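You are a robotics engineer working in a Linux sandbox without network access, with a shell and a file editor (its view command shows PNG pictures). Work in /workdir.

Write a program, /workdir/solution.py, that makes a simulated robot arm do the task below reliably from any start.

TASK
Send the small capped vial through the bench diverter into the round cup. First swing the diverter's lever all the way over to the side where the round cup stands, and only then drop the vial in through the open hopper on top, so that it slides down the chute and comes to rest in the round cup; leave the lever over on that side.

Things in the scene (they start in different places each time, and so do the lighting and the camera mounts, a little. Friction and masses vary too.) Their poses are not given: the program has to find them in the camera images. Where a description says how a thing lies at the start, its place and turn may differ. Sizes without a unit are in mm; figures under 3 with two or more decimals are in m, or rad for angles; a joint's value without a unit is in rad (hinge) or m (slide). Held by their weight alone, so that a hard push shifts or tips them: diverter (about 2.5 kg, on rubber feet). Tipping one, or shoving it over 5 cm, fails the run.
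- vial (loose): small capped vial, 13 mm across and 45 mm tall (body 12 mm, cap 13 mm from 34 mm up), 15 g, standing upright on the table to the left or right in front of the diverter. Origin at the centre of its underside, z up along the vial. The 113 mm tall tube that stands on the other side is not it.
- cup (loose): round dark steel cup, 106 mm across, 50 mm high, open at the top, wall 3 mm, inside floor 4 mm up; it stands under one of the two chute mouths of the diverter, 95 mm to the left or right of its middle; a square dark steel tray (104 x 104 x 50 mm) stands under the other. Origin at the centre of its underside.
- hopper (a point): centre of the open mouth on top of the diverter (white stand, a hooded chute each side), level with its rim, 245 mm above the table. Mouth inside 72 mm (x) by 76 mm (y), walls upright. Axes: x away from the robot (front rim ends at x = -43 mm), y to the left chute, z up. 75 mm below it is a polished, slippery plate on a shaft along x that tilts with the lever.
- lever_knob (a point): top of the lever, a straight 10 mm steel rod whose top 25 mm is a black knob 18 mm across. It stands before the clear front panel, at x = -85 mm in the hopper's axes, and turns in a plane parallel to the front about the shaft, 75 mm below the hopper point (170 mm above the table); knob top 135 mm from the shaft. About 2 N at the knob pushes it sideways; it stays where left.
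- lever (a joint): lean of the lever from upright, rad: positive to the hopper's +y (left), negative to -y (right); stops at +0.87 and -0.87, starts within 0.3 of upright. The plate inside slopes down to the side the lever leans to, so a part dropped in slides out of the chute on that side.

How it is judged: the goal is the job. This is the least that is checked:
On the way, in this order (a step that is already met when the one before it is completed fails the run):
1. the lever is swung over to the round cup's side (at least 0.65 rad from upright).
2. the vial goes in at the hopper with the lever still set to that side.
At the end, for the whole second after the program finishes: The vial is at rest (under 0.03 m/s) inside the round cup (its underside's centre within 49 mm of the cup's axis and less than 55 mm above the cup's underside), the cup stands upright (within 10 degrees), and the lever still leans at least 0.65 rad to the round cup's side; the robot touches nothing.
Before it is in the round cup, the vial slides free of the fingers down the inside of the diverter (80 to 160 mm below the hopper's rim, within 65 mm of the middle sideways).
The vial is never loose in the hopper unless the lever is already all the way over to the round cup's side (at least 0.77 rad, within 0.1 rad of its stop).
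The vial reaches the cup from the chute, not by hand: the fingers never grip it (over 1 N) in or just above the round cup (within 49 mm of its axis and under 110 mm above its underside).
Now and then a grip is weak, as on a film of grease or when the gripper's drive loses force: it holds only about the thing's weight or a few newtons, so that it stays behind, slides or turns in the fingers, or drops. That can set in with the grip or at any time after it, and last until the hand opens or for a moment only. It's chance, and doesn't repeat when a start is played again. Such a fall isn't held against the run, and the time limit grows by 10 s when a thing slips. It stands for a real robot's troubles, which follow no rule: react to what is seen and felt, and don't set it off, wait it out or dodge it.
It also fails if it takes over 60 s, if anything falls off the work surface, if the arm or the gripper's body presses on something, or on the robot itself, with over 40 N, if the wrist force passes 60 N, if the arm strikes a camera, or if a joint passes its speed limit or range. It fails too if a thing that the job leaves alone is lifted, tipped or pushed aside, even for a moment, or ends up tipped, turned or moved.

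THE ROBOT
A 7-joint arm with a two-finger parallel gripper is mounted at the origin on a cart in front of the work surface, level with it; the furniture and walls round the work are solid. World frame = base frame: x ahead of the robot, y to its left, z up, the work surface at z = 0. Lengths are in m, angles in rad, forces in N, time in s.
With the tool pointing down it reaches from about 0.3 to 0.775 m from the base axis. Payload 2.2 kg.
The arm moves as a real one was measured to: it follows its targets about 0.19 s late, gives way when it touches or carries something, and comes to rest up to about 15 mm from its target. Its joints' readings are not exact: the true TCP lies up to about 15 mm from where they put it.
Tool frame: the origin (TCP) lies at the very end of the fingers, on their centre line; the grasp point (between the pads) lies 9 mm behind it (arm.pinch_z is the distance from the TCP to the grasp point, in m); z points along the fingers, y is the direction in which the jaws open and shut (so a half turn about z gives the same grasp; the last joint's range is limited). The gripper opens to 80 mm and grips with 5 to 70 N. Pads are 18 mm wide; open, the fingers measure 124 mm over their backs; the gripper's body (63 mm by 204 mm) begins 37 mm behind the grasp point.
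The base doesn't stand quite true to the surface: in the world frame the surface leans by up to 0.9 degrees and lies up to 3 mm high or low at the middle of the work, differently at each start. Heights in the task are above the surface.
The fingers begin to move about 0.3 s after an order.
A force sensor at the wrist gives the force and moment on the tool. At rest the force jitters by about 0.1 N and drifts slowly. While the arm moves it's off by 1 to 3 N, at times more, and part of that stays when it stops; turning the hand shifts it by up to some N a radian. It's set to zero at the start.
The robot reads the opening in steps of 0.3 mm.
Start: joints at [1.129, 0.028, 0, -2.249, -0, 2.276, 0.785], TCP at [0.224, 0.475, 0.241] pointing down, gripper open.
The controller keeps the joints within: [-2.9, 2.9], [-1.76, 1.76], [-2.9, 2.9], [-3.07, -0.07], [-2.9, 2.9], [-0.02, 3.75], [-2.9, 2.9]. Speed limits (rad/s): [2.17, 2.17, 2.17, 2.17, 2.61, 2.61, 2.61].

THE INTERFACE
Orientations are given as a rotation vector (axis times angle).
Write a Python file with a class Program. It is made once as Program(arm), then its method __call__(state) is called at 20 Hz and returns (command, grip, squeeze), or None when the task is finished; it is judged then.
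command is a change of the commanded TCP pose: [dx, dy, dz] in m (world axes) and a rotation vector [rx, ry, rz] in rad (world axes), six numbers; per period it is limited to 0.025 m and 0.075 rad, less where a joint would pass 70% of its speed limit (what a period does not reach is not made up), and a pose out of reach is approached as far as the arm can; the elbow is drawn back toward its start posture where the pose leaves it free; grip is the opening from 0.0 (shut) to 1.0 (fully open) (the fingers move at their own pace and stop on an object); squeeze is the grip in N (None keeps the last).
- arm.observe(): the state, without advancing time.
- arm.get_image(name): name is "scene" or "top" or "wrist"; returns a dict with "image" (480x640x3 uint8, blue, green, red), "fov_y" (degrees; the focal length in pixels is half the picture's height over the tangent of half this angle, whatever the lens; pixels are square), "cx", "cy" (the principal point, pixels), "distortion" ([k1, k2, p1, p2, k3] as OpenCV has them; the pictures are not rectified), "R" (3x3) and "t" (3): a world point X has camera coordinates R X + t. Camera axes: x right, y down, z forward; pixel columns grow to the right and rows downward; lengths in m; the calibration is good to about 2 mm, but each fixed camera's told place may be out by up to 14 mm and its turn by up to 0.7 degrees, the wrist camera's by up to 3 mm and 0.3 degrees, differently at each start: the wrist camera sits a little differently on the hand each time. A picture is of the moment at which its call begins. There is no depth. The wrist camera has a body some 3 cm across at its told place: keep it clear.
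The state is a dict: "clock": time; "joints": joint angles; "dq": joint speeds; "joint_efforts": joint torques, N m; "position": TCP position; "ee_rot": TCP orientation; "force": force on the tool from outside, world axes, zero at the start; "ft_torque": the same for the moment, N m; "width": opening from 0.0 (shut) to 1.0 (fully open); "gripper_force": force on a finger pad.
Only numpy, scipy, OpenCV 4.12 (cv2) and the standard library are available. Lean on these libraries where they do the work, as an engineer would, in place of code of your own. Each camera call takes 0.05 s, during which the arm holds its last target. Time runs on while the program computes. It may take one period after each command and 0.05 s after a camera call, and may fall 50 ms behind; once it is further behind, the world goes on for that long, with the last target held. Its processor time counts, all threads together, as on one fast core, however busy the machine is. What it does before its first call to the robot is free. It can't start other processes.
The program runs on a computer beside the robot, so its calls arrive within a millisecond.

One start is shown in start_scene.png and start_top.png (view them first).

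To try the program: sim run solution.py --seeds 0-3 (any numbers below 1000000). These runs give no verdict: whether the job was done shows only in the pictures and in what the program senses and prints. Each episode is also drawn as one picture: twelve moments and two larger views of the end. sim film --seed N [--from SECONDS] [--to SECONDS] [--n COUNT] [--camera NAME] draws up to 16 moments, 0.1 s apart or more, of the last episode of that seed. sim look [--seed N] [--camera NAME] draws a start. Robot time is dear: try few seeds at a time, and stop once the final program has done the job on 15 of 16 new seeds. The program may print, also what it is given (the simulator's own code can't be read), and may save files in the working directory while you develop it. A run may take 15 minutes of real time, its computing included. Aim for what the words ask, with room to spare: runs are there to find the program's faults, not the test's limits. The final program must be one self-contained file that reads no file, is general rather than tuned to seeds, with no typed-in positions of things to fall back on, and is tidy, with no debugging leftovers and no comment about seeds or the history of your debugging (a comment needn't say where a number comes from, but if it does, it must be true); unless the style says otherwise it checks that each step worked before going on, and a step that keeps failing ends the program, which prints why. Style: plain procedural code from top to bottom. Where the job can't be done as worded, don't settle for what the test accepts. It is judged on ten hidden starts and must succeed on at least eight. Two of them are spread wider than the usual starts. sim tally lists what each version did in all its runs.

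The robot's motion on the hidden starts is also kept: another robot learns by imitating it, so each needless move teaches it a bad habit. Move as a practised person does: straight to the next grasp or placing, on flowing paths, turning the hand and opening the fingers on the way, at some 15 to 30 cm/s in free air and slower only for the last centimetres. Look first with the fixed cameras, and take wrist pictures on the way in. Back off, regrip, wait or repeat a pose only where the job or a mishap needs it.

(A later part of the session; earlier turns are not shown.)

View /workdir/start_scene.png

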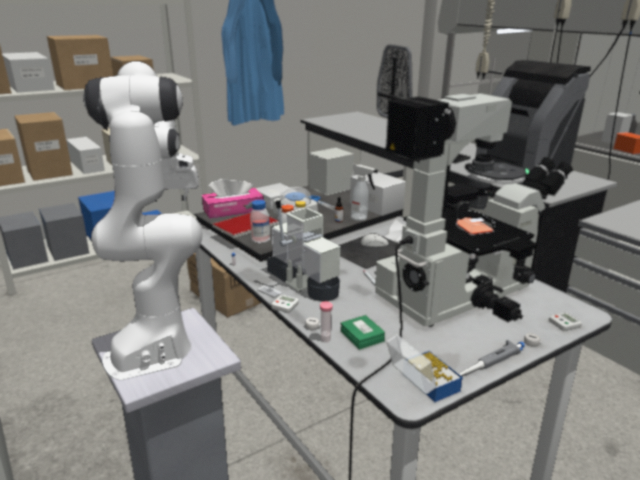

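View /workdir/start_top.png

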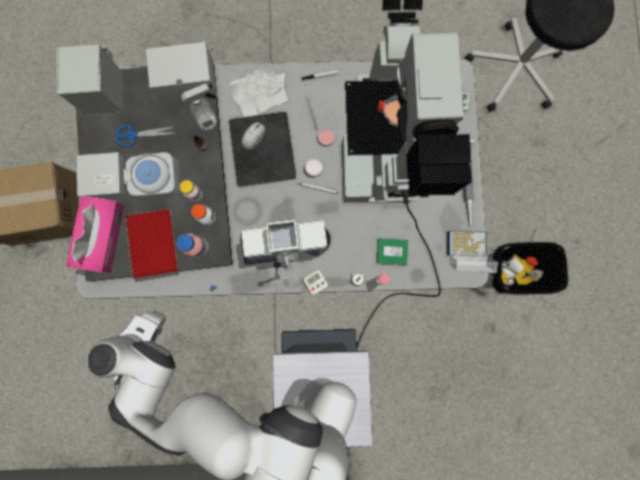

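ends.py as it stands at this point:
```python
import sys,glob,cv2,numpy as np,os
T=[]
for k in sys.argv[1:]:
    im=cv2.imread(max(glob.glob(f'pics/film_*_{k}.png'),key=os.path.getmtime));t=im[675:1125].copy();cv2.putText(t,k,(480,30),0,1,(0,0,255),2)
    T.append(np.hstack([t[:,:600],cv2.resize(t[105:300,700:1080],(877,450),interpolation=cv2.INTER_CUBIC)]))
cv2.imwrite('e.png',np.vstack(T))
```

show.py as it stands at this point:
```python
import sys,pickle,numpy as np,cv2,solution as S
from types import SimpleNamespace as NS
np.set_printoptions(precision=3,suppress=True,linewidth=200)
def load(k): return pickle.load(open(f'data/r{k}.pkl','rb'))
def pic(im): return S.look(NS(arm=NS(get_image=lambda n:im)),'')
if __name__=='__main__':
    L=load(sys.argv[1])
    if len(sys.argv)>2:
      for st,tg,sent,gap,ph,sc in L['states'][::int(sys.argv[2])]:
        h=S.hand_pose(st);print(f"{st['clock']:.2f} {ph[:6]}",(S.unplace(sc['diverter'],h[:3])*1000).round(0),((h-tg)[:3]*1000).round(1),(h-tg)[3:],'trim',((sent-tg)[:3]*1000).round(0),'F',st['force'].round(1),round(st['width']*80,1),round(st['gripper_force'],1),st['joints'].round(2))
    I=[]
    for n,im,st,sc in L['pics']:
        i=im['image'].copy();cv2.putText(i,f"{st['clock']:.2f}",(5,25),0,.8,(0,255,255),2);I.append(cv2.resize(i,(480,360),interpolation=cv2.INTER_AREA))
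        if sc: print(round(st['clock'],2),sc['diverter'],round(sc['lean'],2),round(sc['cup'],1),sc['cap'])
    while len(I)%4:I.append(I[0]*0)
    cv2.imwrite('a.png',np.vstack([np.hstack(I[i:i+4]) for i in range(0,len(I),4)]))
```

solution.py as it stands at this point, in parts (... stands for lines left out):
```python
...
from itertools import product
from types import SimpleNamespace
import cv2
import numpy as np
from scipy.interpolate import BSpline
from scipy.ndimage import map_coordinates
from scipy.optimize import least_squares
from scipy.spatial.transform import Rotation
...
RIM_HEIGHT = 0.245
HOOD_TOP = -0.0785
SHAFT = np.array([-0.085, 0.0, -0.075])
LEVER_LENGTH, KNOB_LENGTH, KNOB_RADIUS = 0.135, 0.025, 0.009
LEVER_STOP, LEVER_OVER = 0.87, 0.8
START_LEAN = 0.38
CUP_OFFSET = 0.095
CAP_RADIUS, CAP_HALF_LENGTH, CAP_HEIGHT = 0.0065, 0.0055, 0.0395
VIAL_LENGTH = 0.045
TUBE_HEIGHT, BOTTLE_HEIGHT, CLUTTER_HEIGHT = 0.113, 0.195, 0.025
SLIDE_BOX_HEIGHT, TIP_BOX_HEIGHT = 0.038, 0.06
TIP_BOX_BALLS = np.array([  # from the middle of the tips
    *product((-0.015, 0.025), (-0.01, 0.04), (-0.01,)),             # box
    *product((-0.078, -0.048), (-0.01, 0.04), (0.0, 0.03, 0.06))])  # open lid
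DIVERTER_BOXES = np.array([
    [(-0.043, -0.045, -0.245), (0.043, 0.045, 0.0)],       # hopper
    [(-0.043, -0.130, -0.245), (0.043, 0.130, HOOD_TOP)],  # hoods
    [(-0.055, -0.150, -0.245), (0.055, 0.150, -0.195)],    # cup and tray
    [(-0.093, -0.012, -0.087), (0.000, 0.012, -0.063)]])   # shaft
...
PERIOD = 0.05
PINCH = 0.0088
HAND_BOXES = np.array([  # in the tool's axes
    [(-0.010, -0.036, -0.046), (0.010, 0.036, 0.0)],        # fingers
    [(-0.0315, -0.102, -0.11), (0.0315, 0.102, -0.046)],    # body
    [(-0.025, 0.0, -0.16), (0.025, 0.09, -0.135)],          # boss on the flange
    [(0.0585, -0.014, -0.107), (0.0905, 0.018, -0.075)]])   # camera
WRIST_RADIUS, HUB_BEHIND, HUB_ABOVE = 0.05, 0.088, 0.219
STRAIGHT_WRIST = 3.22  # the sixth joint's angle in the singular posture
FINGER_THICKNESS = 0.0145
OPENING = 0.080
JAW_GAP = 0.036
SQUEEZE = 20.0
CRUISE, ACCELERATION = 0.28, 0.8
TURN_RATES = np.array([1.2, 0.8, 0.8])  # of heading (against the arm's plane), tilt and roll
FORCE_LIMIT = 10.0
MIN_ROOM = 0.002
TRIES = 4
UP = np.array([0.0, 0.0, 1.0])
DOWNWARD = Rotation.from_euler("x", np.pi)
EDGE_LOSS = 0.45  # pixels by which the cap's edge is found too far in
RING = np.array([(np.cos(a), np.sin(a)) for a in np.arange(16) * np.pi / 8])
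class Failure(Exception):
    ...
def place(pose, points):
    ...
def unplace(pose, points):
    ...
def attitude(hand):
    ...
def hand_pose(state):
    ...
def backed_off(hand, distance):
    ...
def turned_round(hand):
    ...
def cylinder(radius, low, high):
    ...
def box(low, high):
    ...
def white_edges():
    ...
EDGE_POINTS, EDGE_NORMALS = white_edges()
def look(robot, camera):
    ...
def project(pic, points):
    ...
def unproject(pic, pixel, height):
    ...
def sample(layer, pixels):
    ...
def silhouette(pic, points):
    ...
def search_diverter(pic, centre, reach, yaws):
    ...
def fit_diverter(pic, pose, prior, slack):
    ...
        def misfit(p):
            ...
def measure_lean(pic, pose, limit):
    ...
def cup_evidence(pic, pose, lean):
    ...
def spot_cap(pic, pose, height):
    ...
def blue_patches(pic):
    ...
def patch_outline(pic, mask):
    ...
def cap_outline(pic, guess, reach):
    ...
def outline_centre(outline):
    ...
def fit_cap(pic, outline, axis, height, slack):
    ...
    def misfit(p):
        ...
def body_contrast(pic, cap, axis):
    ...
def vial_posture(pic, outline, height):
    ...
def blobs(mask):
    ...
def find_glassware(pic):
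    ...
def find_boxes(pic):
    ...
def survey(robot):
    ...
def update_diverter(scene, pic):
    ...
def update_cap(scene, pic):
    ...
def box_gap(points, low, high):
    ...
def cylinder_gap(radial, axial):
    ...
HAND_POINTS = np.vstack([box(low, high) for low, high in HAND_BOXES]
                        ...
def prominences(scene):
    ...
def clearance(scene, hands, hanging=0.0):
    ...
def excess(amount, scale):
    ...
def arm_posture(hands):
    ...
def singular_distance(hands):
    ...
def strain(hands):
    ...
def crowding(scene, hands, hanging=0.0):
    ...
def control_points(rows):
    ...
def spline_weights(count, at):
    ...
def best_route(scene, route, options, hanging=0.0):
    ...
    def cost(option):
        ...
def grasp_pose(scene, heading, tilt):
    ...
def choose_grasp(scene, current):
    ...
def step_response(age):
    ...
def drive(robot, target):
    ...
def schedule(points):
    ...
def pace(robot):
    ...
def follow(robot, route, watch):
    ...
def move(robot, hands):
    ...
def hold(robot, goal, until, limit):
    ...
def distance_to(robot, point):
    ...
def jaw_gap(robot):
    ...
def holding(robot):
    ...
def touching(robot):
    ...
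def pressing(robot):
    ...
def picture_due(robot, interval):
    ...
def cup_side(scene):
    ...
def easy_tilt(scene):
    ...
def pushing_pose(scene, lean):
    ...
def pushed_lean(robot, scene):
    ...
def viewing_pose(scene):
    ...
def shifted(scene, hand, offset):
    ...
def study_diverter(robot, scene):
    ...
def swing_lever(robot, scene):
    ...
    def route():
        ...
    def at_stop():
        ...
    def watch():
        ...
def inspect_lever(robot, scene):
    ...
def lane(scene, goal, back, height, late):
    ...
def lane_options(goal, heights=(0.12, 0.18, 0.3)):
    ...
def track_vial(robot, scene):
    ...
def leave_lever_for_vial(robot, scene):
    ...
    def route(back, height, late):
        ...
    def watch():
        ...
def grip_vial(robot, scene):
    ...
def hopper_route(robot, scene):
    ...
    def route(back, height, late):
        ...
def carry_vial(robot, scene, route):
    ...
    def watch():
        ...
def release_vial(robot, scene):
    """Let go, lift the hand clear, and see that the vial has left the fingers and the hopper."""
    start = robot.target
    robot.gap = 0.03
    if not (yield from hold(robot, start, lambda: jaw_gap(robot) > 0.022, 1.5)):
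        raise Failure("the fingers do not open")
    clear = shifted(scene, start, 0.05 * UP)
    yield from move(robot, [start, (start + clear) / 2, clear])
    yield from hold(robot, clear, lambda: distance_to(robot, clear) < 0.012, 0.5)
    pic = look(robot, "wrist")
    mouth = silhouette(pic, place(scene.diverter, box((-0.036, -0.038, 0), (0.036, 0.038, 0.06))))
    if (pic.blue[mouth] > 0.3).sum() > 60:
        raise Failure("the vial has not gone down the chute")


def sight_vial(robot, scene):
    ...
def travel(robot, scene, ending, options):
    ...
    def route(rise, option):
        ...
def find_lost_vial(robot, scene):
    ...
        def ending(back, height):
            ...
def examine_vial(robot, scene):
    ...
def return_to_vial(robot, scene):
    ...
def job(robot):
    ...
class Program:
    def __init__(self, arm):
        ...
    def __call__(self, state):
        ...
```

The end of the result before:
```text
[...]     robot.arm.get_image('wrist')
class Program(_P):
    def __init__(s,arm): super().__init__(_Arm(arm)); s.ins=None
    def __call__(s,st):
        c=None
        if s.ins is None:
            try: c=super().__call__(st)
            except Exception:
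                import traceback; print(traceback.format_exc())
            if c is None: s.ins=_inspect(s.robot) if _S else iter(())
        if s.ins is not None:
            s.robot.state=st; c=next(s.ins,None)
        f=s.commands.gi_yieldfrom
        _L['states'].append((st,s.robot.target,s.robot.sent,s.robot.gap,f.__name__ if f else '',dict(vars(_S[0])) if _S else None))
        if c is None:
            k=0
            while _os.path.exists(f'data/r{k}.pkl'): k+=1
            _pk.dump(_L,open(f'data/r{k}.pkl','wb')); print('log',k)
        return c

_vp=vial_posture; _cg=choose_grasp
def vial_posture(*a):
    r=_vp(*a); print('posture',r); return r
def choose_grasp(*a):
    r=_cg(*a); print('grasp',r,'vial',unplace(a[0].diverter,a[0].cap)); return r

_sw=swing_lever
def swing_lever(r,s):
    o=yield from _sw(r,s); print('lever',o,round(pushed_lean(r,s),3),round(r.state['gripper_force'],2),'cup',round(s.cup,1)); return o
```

```bash
cd /workdir && cat > t27.py <<'E'
import pickle,time,numpy as np,solution as S,copy
from types import SimpleNamespace as NS
d=pickle.load(open('data/start0.pkl','rb'));r=NS(arm=NS(get_image=lambda n:d['top']))
def T(n,f):
    t=time.process_time();w=time.time();o=f();print(n,round(time.process_time()-t,3),round(time.time()-w,3),end=' | ');return o
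time.sleep(.5)
T('survey',lambda:S.survey(r));T('survey',lambda:S.survey(r))
sc=pickle.load(open('data/scenes.pkl','rb'))[500]
T('grasp',lambda:S.choose_grasp(sc,np.array([.45,0,.25,0,.3,0])))
L=pickle.load(open('data/r28.pkl','rb'))
for n,im,st,s in L['pics'][1:4]:
    s=NS(**copy.deepcopy(s));T('study',lambda:S.study_diverter(NS(arm=NS(get_image=lambda n:im)),s))
print()
E
python3 t27.py; OMP_NUM_THREADS=1 OPENBLAS_NUM_THREADS=1 python3 t27.py; for i in 1 2 3 4; do python3 t27.py & done; wait; python3 - <<'E'
import pickle,numpy as np
L=pickle.load(open('/workdir/data/r28.pkl','rb'));t=np.array([s[0]['clock'] for s in L['states']]);d=np.diff(t);print(t[0],[(round(a,2),round(b,2)) for a,b in zip(t,d) if b>.105])
E
```

```text
survey 0.217 0.211 | survey 0.168 0.162 | grasp 0.045 0.045 | study 0.045 0.043 | study 0.057 0.054 | study 0.046 0.043 | 
survey 0.182 0.174 | survey 0.17 0.165 | grasp 0.045 0.045 | study 0.046 0.045 | study 0.058 0.056 | study 0.048 0.045 | 
survey 0.16 0.157 | survey 0.15 0.15 | grasp 0.04 0.04 | study 0.04 0.04 | study 0.05 0.05 | study 0.04 0.04 | 
survey 0.174 0.173 | survey 0.162 0.162 | grasp 0.042 0.042 | study 0.043 0.043 | study 0.052 0.053 | study 0.042 0.042 | 
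survey 0.181 0.179 | survey 0.149 0.149 | grasp 0.046 0.046 | study 0.04 0.04 | study 0.05 0.05 | study 0.041 0.041 | 
survey 0.161 0.16 | survey 0.165 0.165 | grasp 0.044 0.044 | study 0.045 0.045 | study 0.053 0.053 | study 0.054 0.051 | 
0.0 [(np.float64(0.0), np.float64(0.15)), (np.float64(11.95), np.float64(0.2))]
```

```bash
cd /workdir && sim run solution.py --seeds 604-607 | grep -v drawn; python3 ends.py 604 605 606 607
```

View /workdir/e.png

```text
seed 604: ran (12.65 s, 0.3 s of it while the program computed)
  peaks (forces smoothed over 0.04 s; joint_speed as a share of its limit): {'wrist_N': 4.22, 'joint_speed': 0.56}
seed 605: ran (12.8 s, 0.35 s of it while the program computed)
  peaks (forces smoothed over 0.04 s; joint_speed as a share of its limit): {'wrist_N': 5.73, 'joint_speed': 0.42}
seed 606: ran (13.5 s, 0.3 s of it while the program computed)
  peaks (forces smoothed over 0.04 s; joint_speed as a share of its limit): {'wrist_N': 6.0, 'joint_speed': 0.34}
seed 607: ran (16.84 s, 0.34 s of it while the program computed)
  peaks (forces smoothed over 0.04 s; joint_speed as a share of its limit): {'wrist_N': 4.21, 'joint_speed': 0.55}
4 run
```

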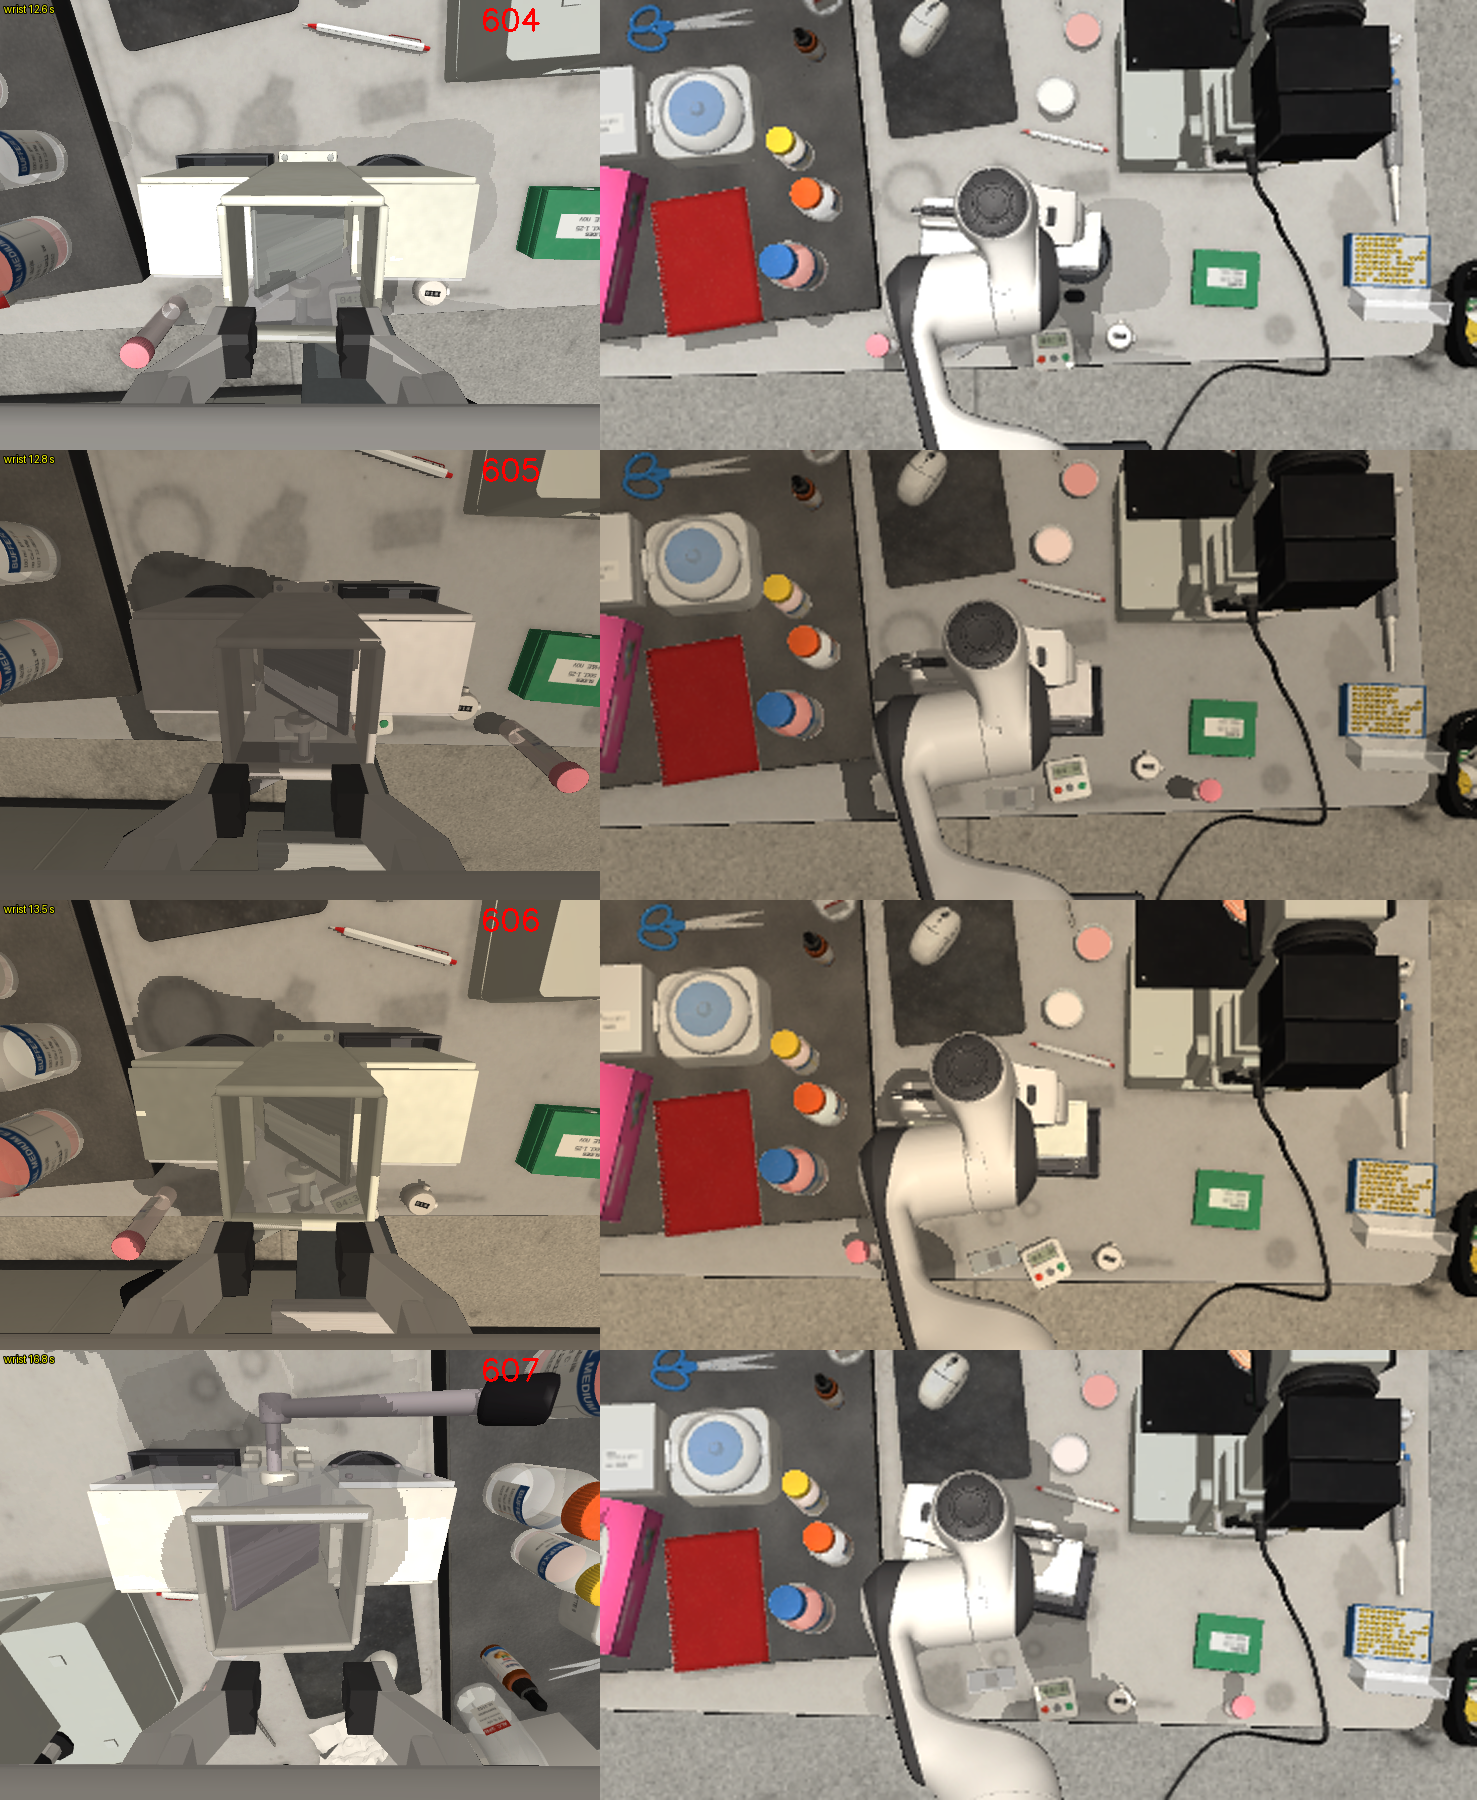

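```bash
cd /workdir && sim run solution.py --seeds 608-611 | grep -v drawn; python3 ends.py 608 609 610 611
```

View /workdir/e.png

```text
seed 608: ran (13.68 s, 0.23 s of it while the program computed)
  peaks (forces smoothed over 0.04 s; joint_speed as a share of its limit): {'wrist_N': 4.13, 'joint_speed': 0.6}
seed 609: ran (14.54 s, 0.39 s of it while the program computed)
  peaks (forces smoothed over 0.04 s; joint_speed as a share of its limit): {'wrist_N': 6.13, 'joint_speed': 0.54}
seed 610: ran (14.75 s, 0.35 s of it while the program computed)
  peaks (forces smoothed over 0.04 s; joint_speed as a share of its limit): {'wrist_N': 6.2, 'joint_speed': 0.34}
seed 611: ran (13.12 s, 0.32 s of it while the program computed)
  peaks (forces smoothed over 0.04 s; joint_speed as a share of its limit): {'wrist_N': 3.33, 'joint_speed': 0.43}
4 run
```

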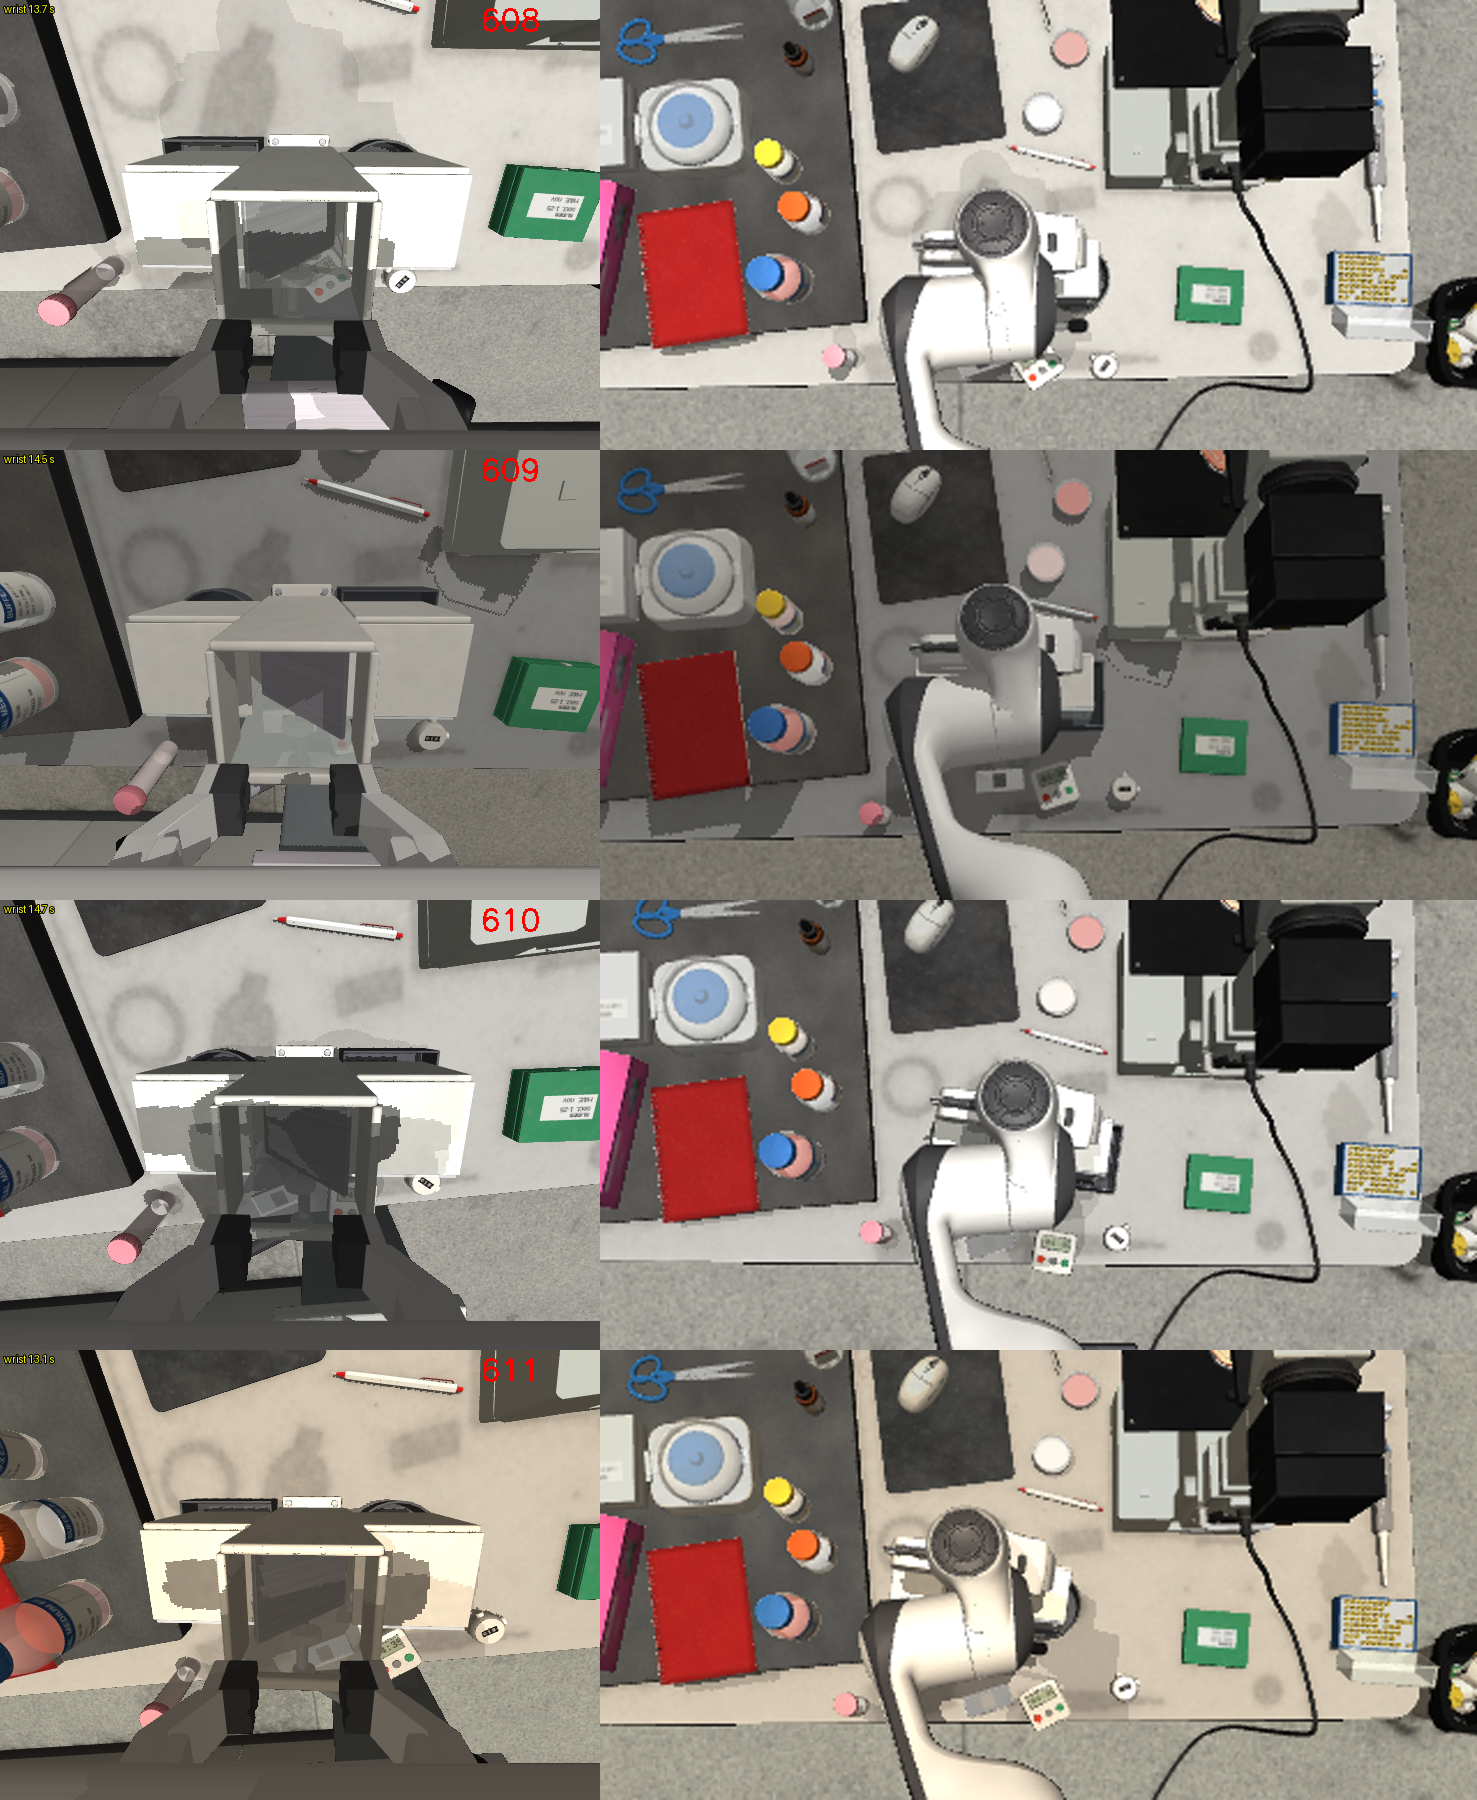

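```bash
cd /workdir && cat fin.py; python3 - <<'E'
import pickle,numpy as np,glob
for k in range(29):
    try:L=pickle.load(open(f'data/r{k}.pkl','rb'))
    except Exception as e: continue
    S=L['states'];rel=[s for s in S if s[4]=='release_vial']
    if not rel or 'end' not in L: continue
    w0=rel[0][0]['width'];to=next((s[0]['clock'] for s in rel if s[0]['width']>w0+.01),np.nan)
    print(k,'order',round(rel[0][0]['clock'],2),'open',round(to,2),'END',round(L['end'],2),'last',round(S[-1][0]['clock'],2),'pics',[round(p[2]['clock']-to,2) for p in L['pics'] if p[2]['clock']>L['end']+.15])
E
```

```text
from show import *
rows=[]
for k in sys.argv[1:]:
    L=load(k);o=[];P=[x for x in L['pics'] if x[0]=='wrist' and x[2]['clock']>L['end']+.2]
    if not P: continue
    for j in np.linspace(0,len(P)-1,3).round().astype(int):
        n,im,st,sc=P[j];p=pic(im)
        u,v=S.project(p,S.place(sc['diverter'],[-.01,np.sign(sc['cup'])*.095,-.22])).astype(int)
        i=cv2.getRectSubPix(im['image'],(140,120),(float(u),float(v)));i=cv2.resize(np.clip(i*(200/np.percentile(i,70)).clip(1,2.5),0,255).astype('uint8'),None,fx=2.2,fy=2.2,interpolation=cv2.INTER_CUBIC)
        cv2.putText(i,'log '+k,(5,25),0,.7,(0,0,255),2);o.append(i)
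    rows.append(np.hstack(o))
if len(rows)%2:rows.append(rows[0]*0)
cv2.imwrite('c.png',np.vstack([np.hstack(rows[i:i+2]) for i in range(0,len(rows),2)]))
2 order 9.93 open 10.28 END 11.03 last 12.53 pics [2.25]
3 order 9.3 open 9.65 END 10.4 last 11.9 pics [2.25]
4 order 15.6 open 15.95 END 16.7 last 18.2 pics [2.25]
6 order 12.4 open 12.75 END 13.45 last 18.05 pics [4.3, 4.5, 4.7, 4.9, 5.3]
9 order 10.33 open 10.68 END 11.43 last 13.53 pics [1.85, 2.05, 2.25, 2.45, 2.85]
10 order 15.61 open 15.96 END 16.71 last 18.86 pics [1.9, 2.1, 2.3, 2.5, 2.9]
11 order 10.46 open 10.81 END 11.51 last 13.61 pics [1.8, 2.0, 2.2, 2.4, 2.8]
12 order 11.15 open 11.5 END 12.2 last 14.3 pics [1.85, 2.05, 2.25, 2.45, 2.8]
13 order 10.65 open 11.0 END 11.75 last 13.9 pics [1.9, 2.1, 2.3, 2.5, 2.9]
15 order 11.21 open 11.56 END 12.26 last 14.41 pics [1.85, 2.05, 2.25, 2.45, 2.85]
16 order 13.57 open 13.92 END 14.67 last 16.82 pics [1.9, 2.1, 2.3, 2.5, 2.9]
17 order 19.11 open 19.46 END 20.21 last 22.36 pics [1.9, 2.1, 2.3, 2.5, 2.9]
18 order 23.52 open 23.88 END 24.62 last 26.73 pics [1.9, 2.1, 2.3, 2.5, 2.85]
20 order 12.9 open 13.25 END 14.0 last 16.1 pics [1.85, 2.05, 2.25, 2.45, 2.85]
21 order 12.7 open 13.05 END 13.85 last 18.45 pics [4.4, 4.6, 4.8, 5.0, 5.4]
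23 order 20.4 open 20.75 END 21.5 last 26.1 pics [4.35, 4.55, 4.75, 4.95, 5.35]
24 order 20.41 open 20.76 END 21.51 last 26.11 pics [4.35, 4.55, 4.75, 4.95, 5.35]
26 order 12.85 open 13.2 END 13.95 last 16.05 pics [1.9, 2.1, 2.3, 2.5, 2.85]
28 order 10.85 open 11.2 END 11.95 last 14.05 pics [1.9, 2.1, 2.3, 2.5, 2.85]
```

```bash
cd /workdir && cat > t28.py <<'E'
from show import *
rows=[]
for k in sys.argv[1:]:
    L=load(k);P=[x for x in L['pics'] if x[0]=='wrist' and x[2]['clock']>L['end']+.15]
    rel=[s for s in L['states'] if s[4]=='release_vial'];to=rel[0][0]['clock']+.35;o=[]
    for n,im,st,sc in P[:8]:
        p=pic(im);a=np.linspace(.06,-.06,180);x,y=np.meshgrid(a,a,indexing='ij');s=np.sign(sc['cup'])
        px=S.project(p,S.place(sc['diverter'],np.stack([x,y+s*.095,0*x-.2345],-1))).astype('float32')
        i=cv2.remap(im['image'],px[...,0],px[...,1],cv2.INTER_CUBIC);i=np.clip(i*(150/np.percentile(i,60)).clip(1,3),0,255).astype('uint8')
        cv2.putText(i,f"{k}: {st['clock']-to:.2f}",(3,15),0,.5,(0,0,255),1);o.append(i)
    o+=[o[0]*0]*((5 if len(o)<=5 else 8)-len(o));rows.append(np.hstack(o))
if len(rows)%2:rows.append(rows[0]*0)
cv2.imwrite('c.png',np.vstack([np.hstack(rows[i:i+2]) for i in range(0,len(rows),2)]) if rows[0].shape[1]<1000 else np.vstack(rows))
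E
python3 t28.py 9 10 11 12 13 15 16 17 18 20 26 28
```

View /workdir/c.png

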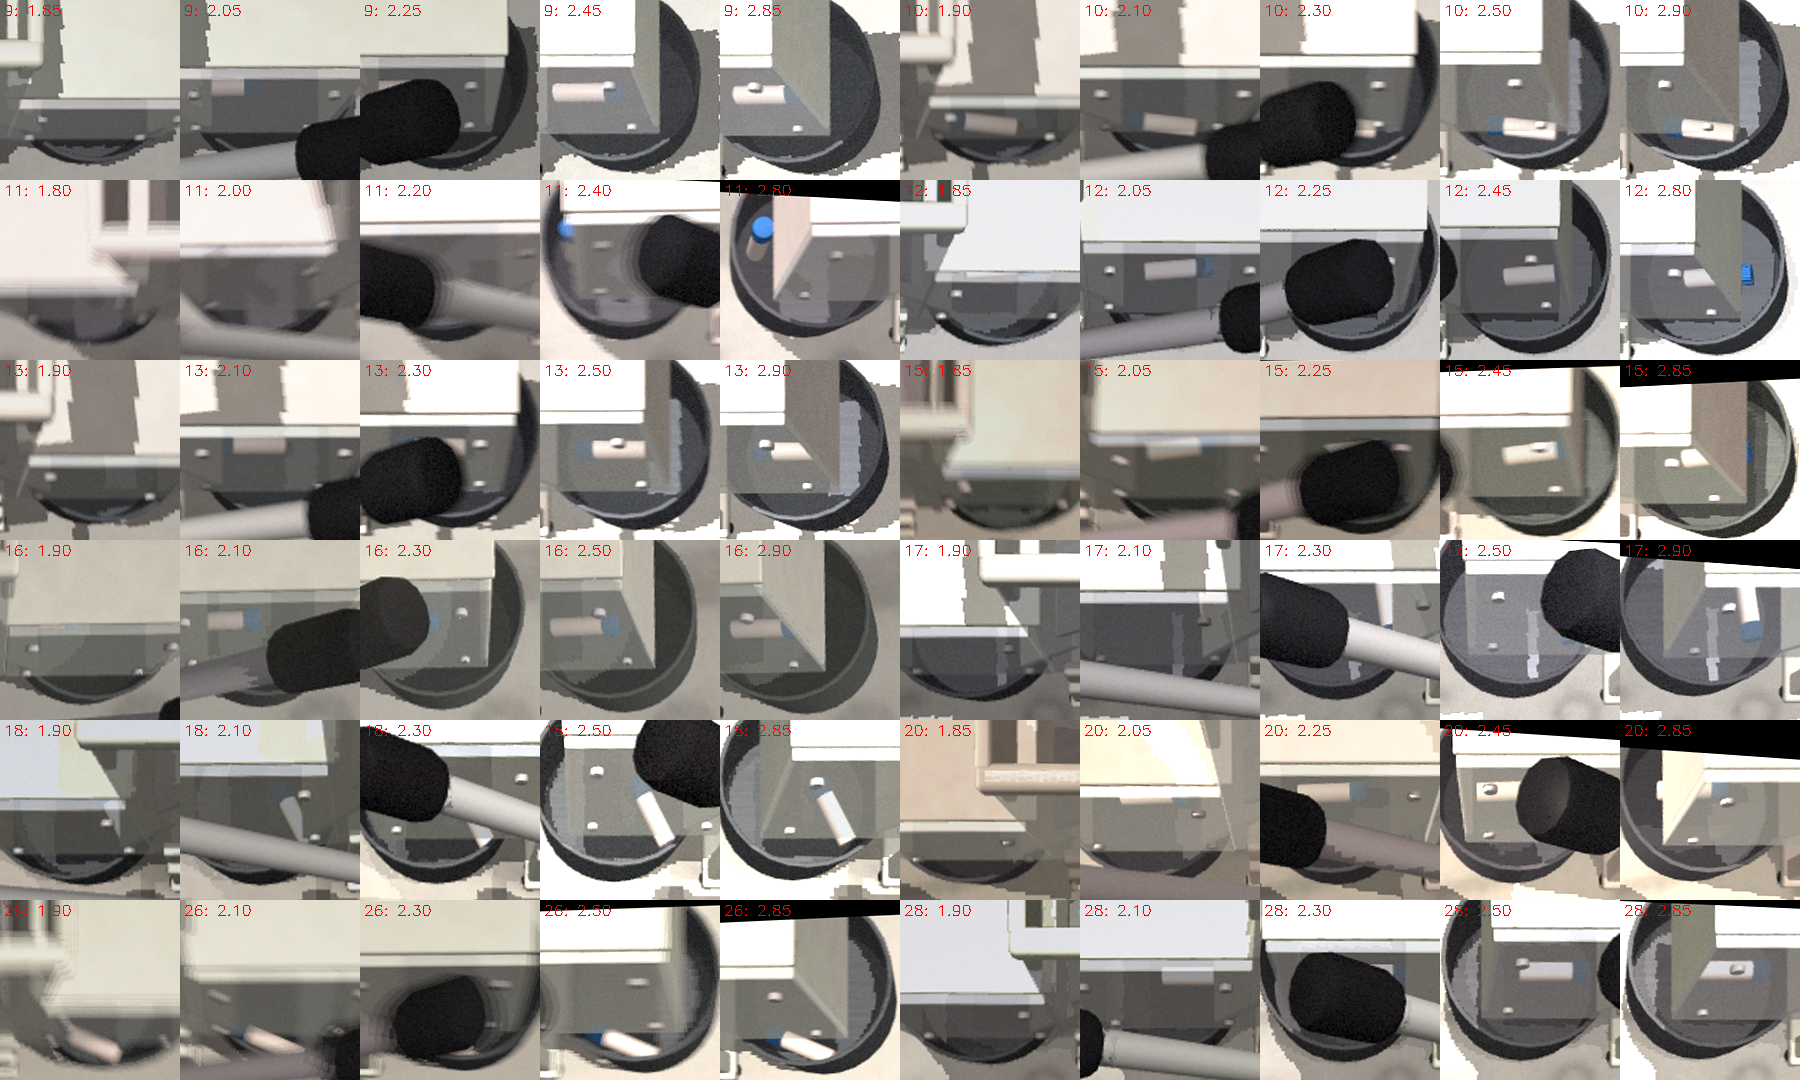

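```bash
cd /workdir && sim film --seed 608 --from 11.4 --to 12.9 --n 16 --camera scene; python3 -c "
import cv2,glob,os
f=max(glob.glob('pics/*'),key=os.path.getmtime);print(f,cv2.imread(f).shape)"
```

```text
picture: /workdir/pics/part_1_608.png
pics/part_1_608.png (900, 1200, 3)
```

View /workdir/pics/part_1_608.png

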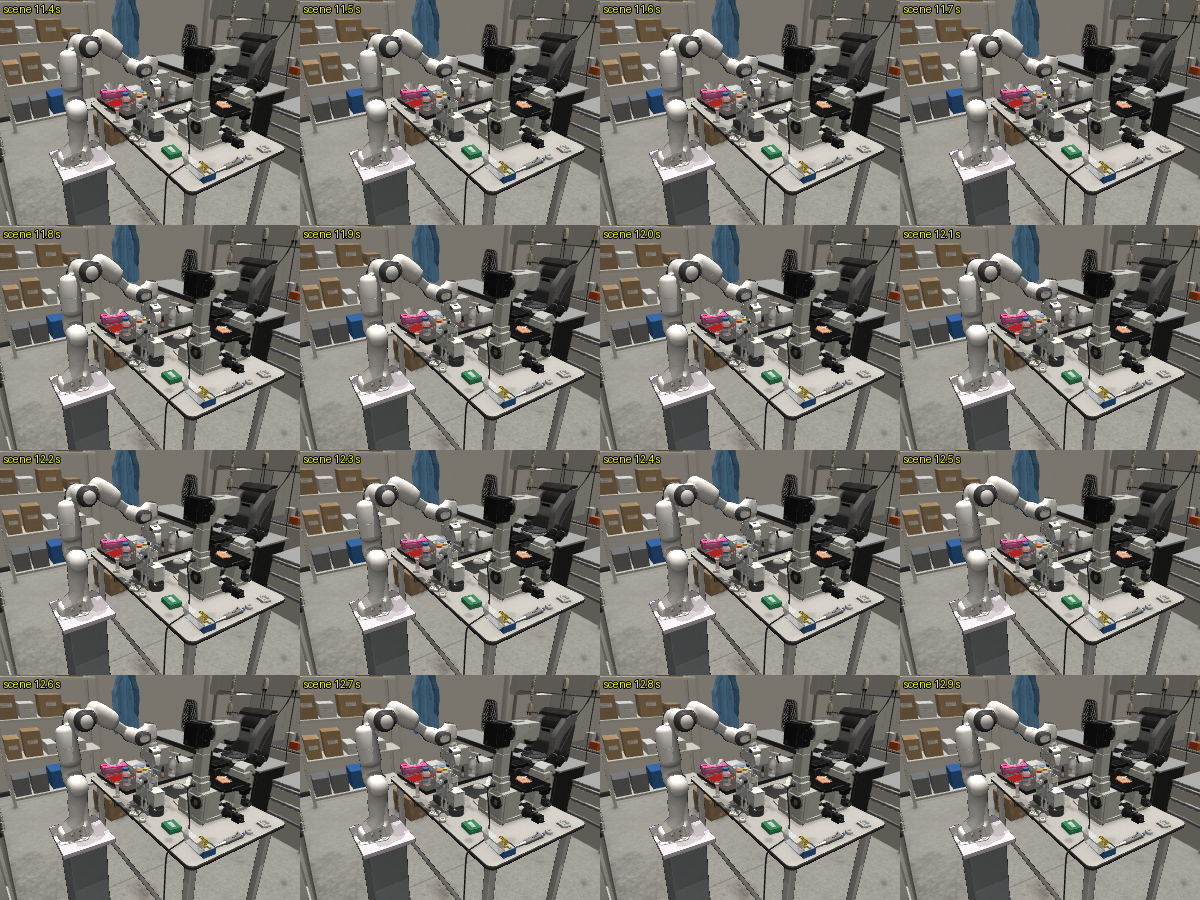

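```bash
cd /workdir && python3 - <<'E'
s=open('solution.py').read()
def rep(a,b):
    global s
    assert s.count(a)==1,a
    s=s.replace(a,b)
rep("    yield from hold(robot, clear, lambda: distance_to(robot, clear) < 0.012, 0.5)\n","    yield from hold(robot, clear, lambda: False, SETTLING_TIME)\n")
rep('"""Let go, lift the hand clear, and see that the vial has left the fingers and the hopper."""','"""Let go, lift the hand clear, let the vial come to rest, and see that it has left fingers and hopper."""')
rep("VIAL_LENGTH = 0.045\n","VIAL_LENGTH = 0.045\nSETTLING_TIME = 1.4  # s allowed for the vial to stop rolling in the cup, where the hood hides it\n")
open('solution.py','w').write(s)
import re,ast
t=ast.parse(s);names=[n.name for n in t.body if isinstance(n,(ast.FunctionDef,ast.ClassDef))]+[x.id for n in t.body if isinstance(n,ast.Assign) for x in ast.walk(n.targets[0]) if isinstance(x,ast.Name)]+[a.name for n in t.body if isinstance(n,(ast.Import,ast.ImportFrom)) for a in n.names if not a.asname]
print('unused',[n for n in names if len(re.findall(r'\b'+n+r'\b',s))<2],max(map(len,s.splitlines())),len(s.splitlines()))
E
grep -n '#' solution.py | grep -v -- '# ---'; md5sum solution.py; sim run solution.py --seeds 700-703 | grep -v drawn; python3 ends.py 700 701 702 703
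```

View /workdir/e.png

```text
unused ['Program'] 118 1058
17:# The things, in m and rad. Points of the diverter are in the hopper's axes.
27:SETTLING_TIME = 1.4  # s allowed for the vial to stop rolling in the cup, where the hood hides it
30:TIP_BOX_BALLS = np.array([  # from the middle of the tips
31:    *product((-0.015, 0.025), (-0.01, 0.04), (-0.01,)),             # box
32:    *product((-0.078, -0.048), (-0.01, 0.04), (0.0, 0.03, 0.06))])  # open lid
34:    [(-0.043, -0.045, -0.245), (0.043, 0.045, 0.0)],       # hopper
35:    [(-0.043, -0.130, -0.245), (0.043, 0.130, HOOD_TOP)],  # hoods
36:    [(-0.055, -0.150, -0.245), (0.055, 0.150, -0.195)],    # cup and tray
37:    [(-0.093, -0.012, -0.087), (0.000, 0.012, -0.063)]])   # shaft
39:# The robot.
42:HAND_BOXES = np.array([  # in the tool's axes
43:    [(-0.010, -0.036, -0.046), (0.010, 0.036, 0.0)],        # fingers
44:    [(-0.0315, -0.102, -0.11), (0.0315, 0.102, -0.046)],    # body
45:    [(-0.025, 0.0, -0.16), (0.025, 0.09, -0.135)],          # boss on the flange
46:    [(0.0585, -0.014, -0.107), (0.0905, 0.018, -0.075)]])   # camera
48:STRAIGHT_WRIST = 3.22  # the sixth joint's angle in the singular posture
54:TURN_RATES = np.array([1.2, 0.8, 0.8])  # of heading (against the arm's plane), tilt and roll
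61:EDGE_LOSS = 0.45  # pixels by which the cap's edge is found too far in
473:    # The hub of the sixth joint lies behind the wrist and bulges to the left.
474:    # That end swings forward, the more so as the hand turns left.
1018:    if abs(scene.cup) < 0.1:  # from above, cup and tray look too much alike
fc4d6a86bfe8c37a64e2bfdac06aceac  solution.py
seed 700: ran (15.31 s, 0.36 s of it while the program computed)
  peaks (forces smoothed over 0.04 s; joint_speed as a share of its limit): {'wrist_N': 4.55, 'joint_speed': 0.38}
seed 701: ran (17.92 s, 0.17 s of it while the program computed)
  peaks (forces smoothed over 0.04 s; joint_speed as a share of its limit): {'wrist_N': 3.01, 'joint_speed': 0.45}
seed 702: ran (14.66 s, 0.66 s of it while the program computed)
  peaks (forces smoothed over 0.04 s; joint_speed as a share of its limit): {'wrist_N': 3.72, 'joint_speed': 0.47}
seed 703: ran (15.0 s, 0.3 s of it while the program computed)
  peaks (forces smoothed over 0.04 s; joint_speed as a share of its limit): {'wrist_N': 5.35, 'joint_speed': 0.38}
4 run
```

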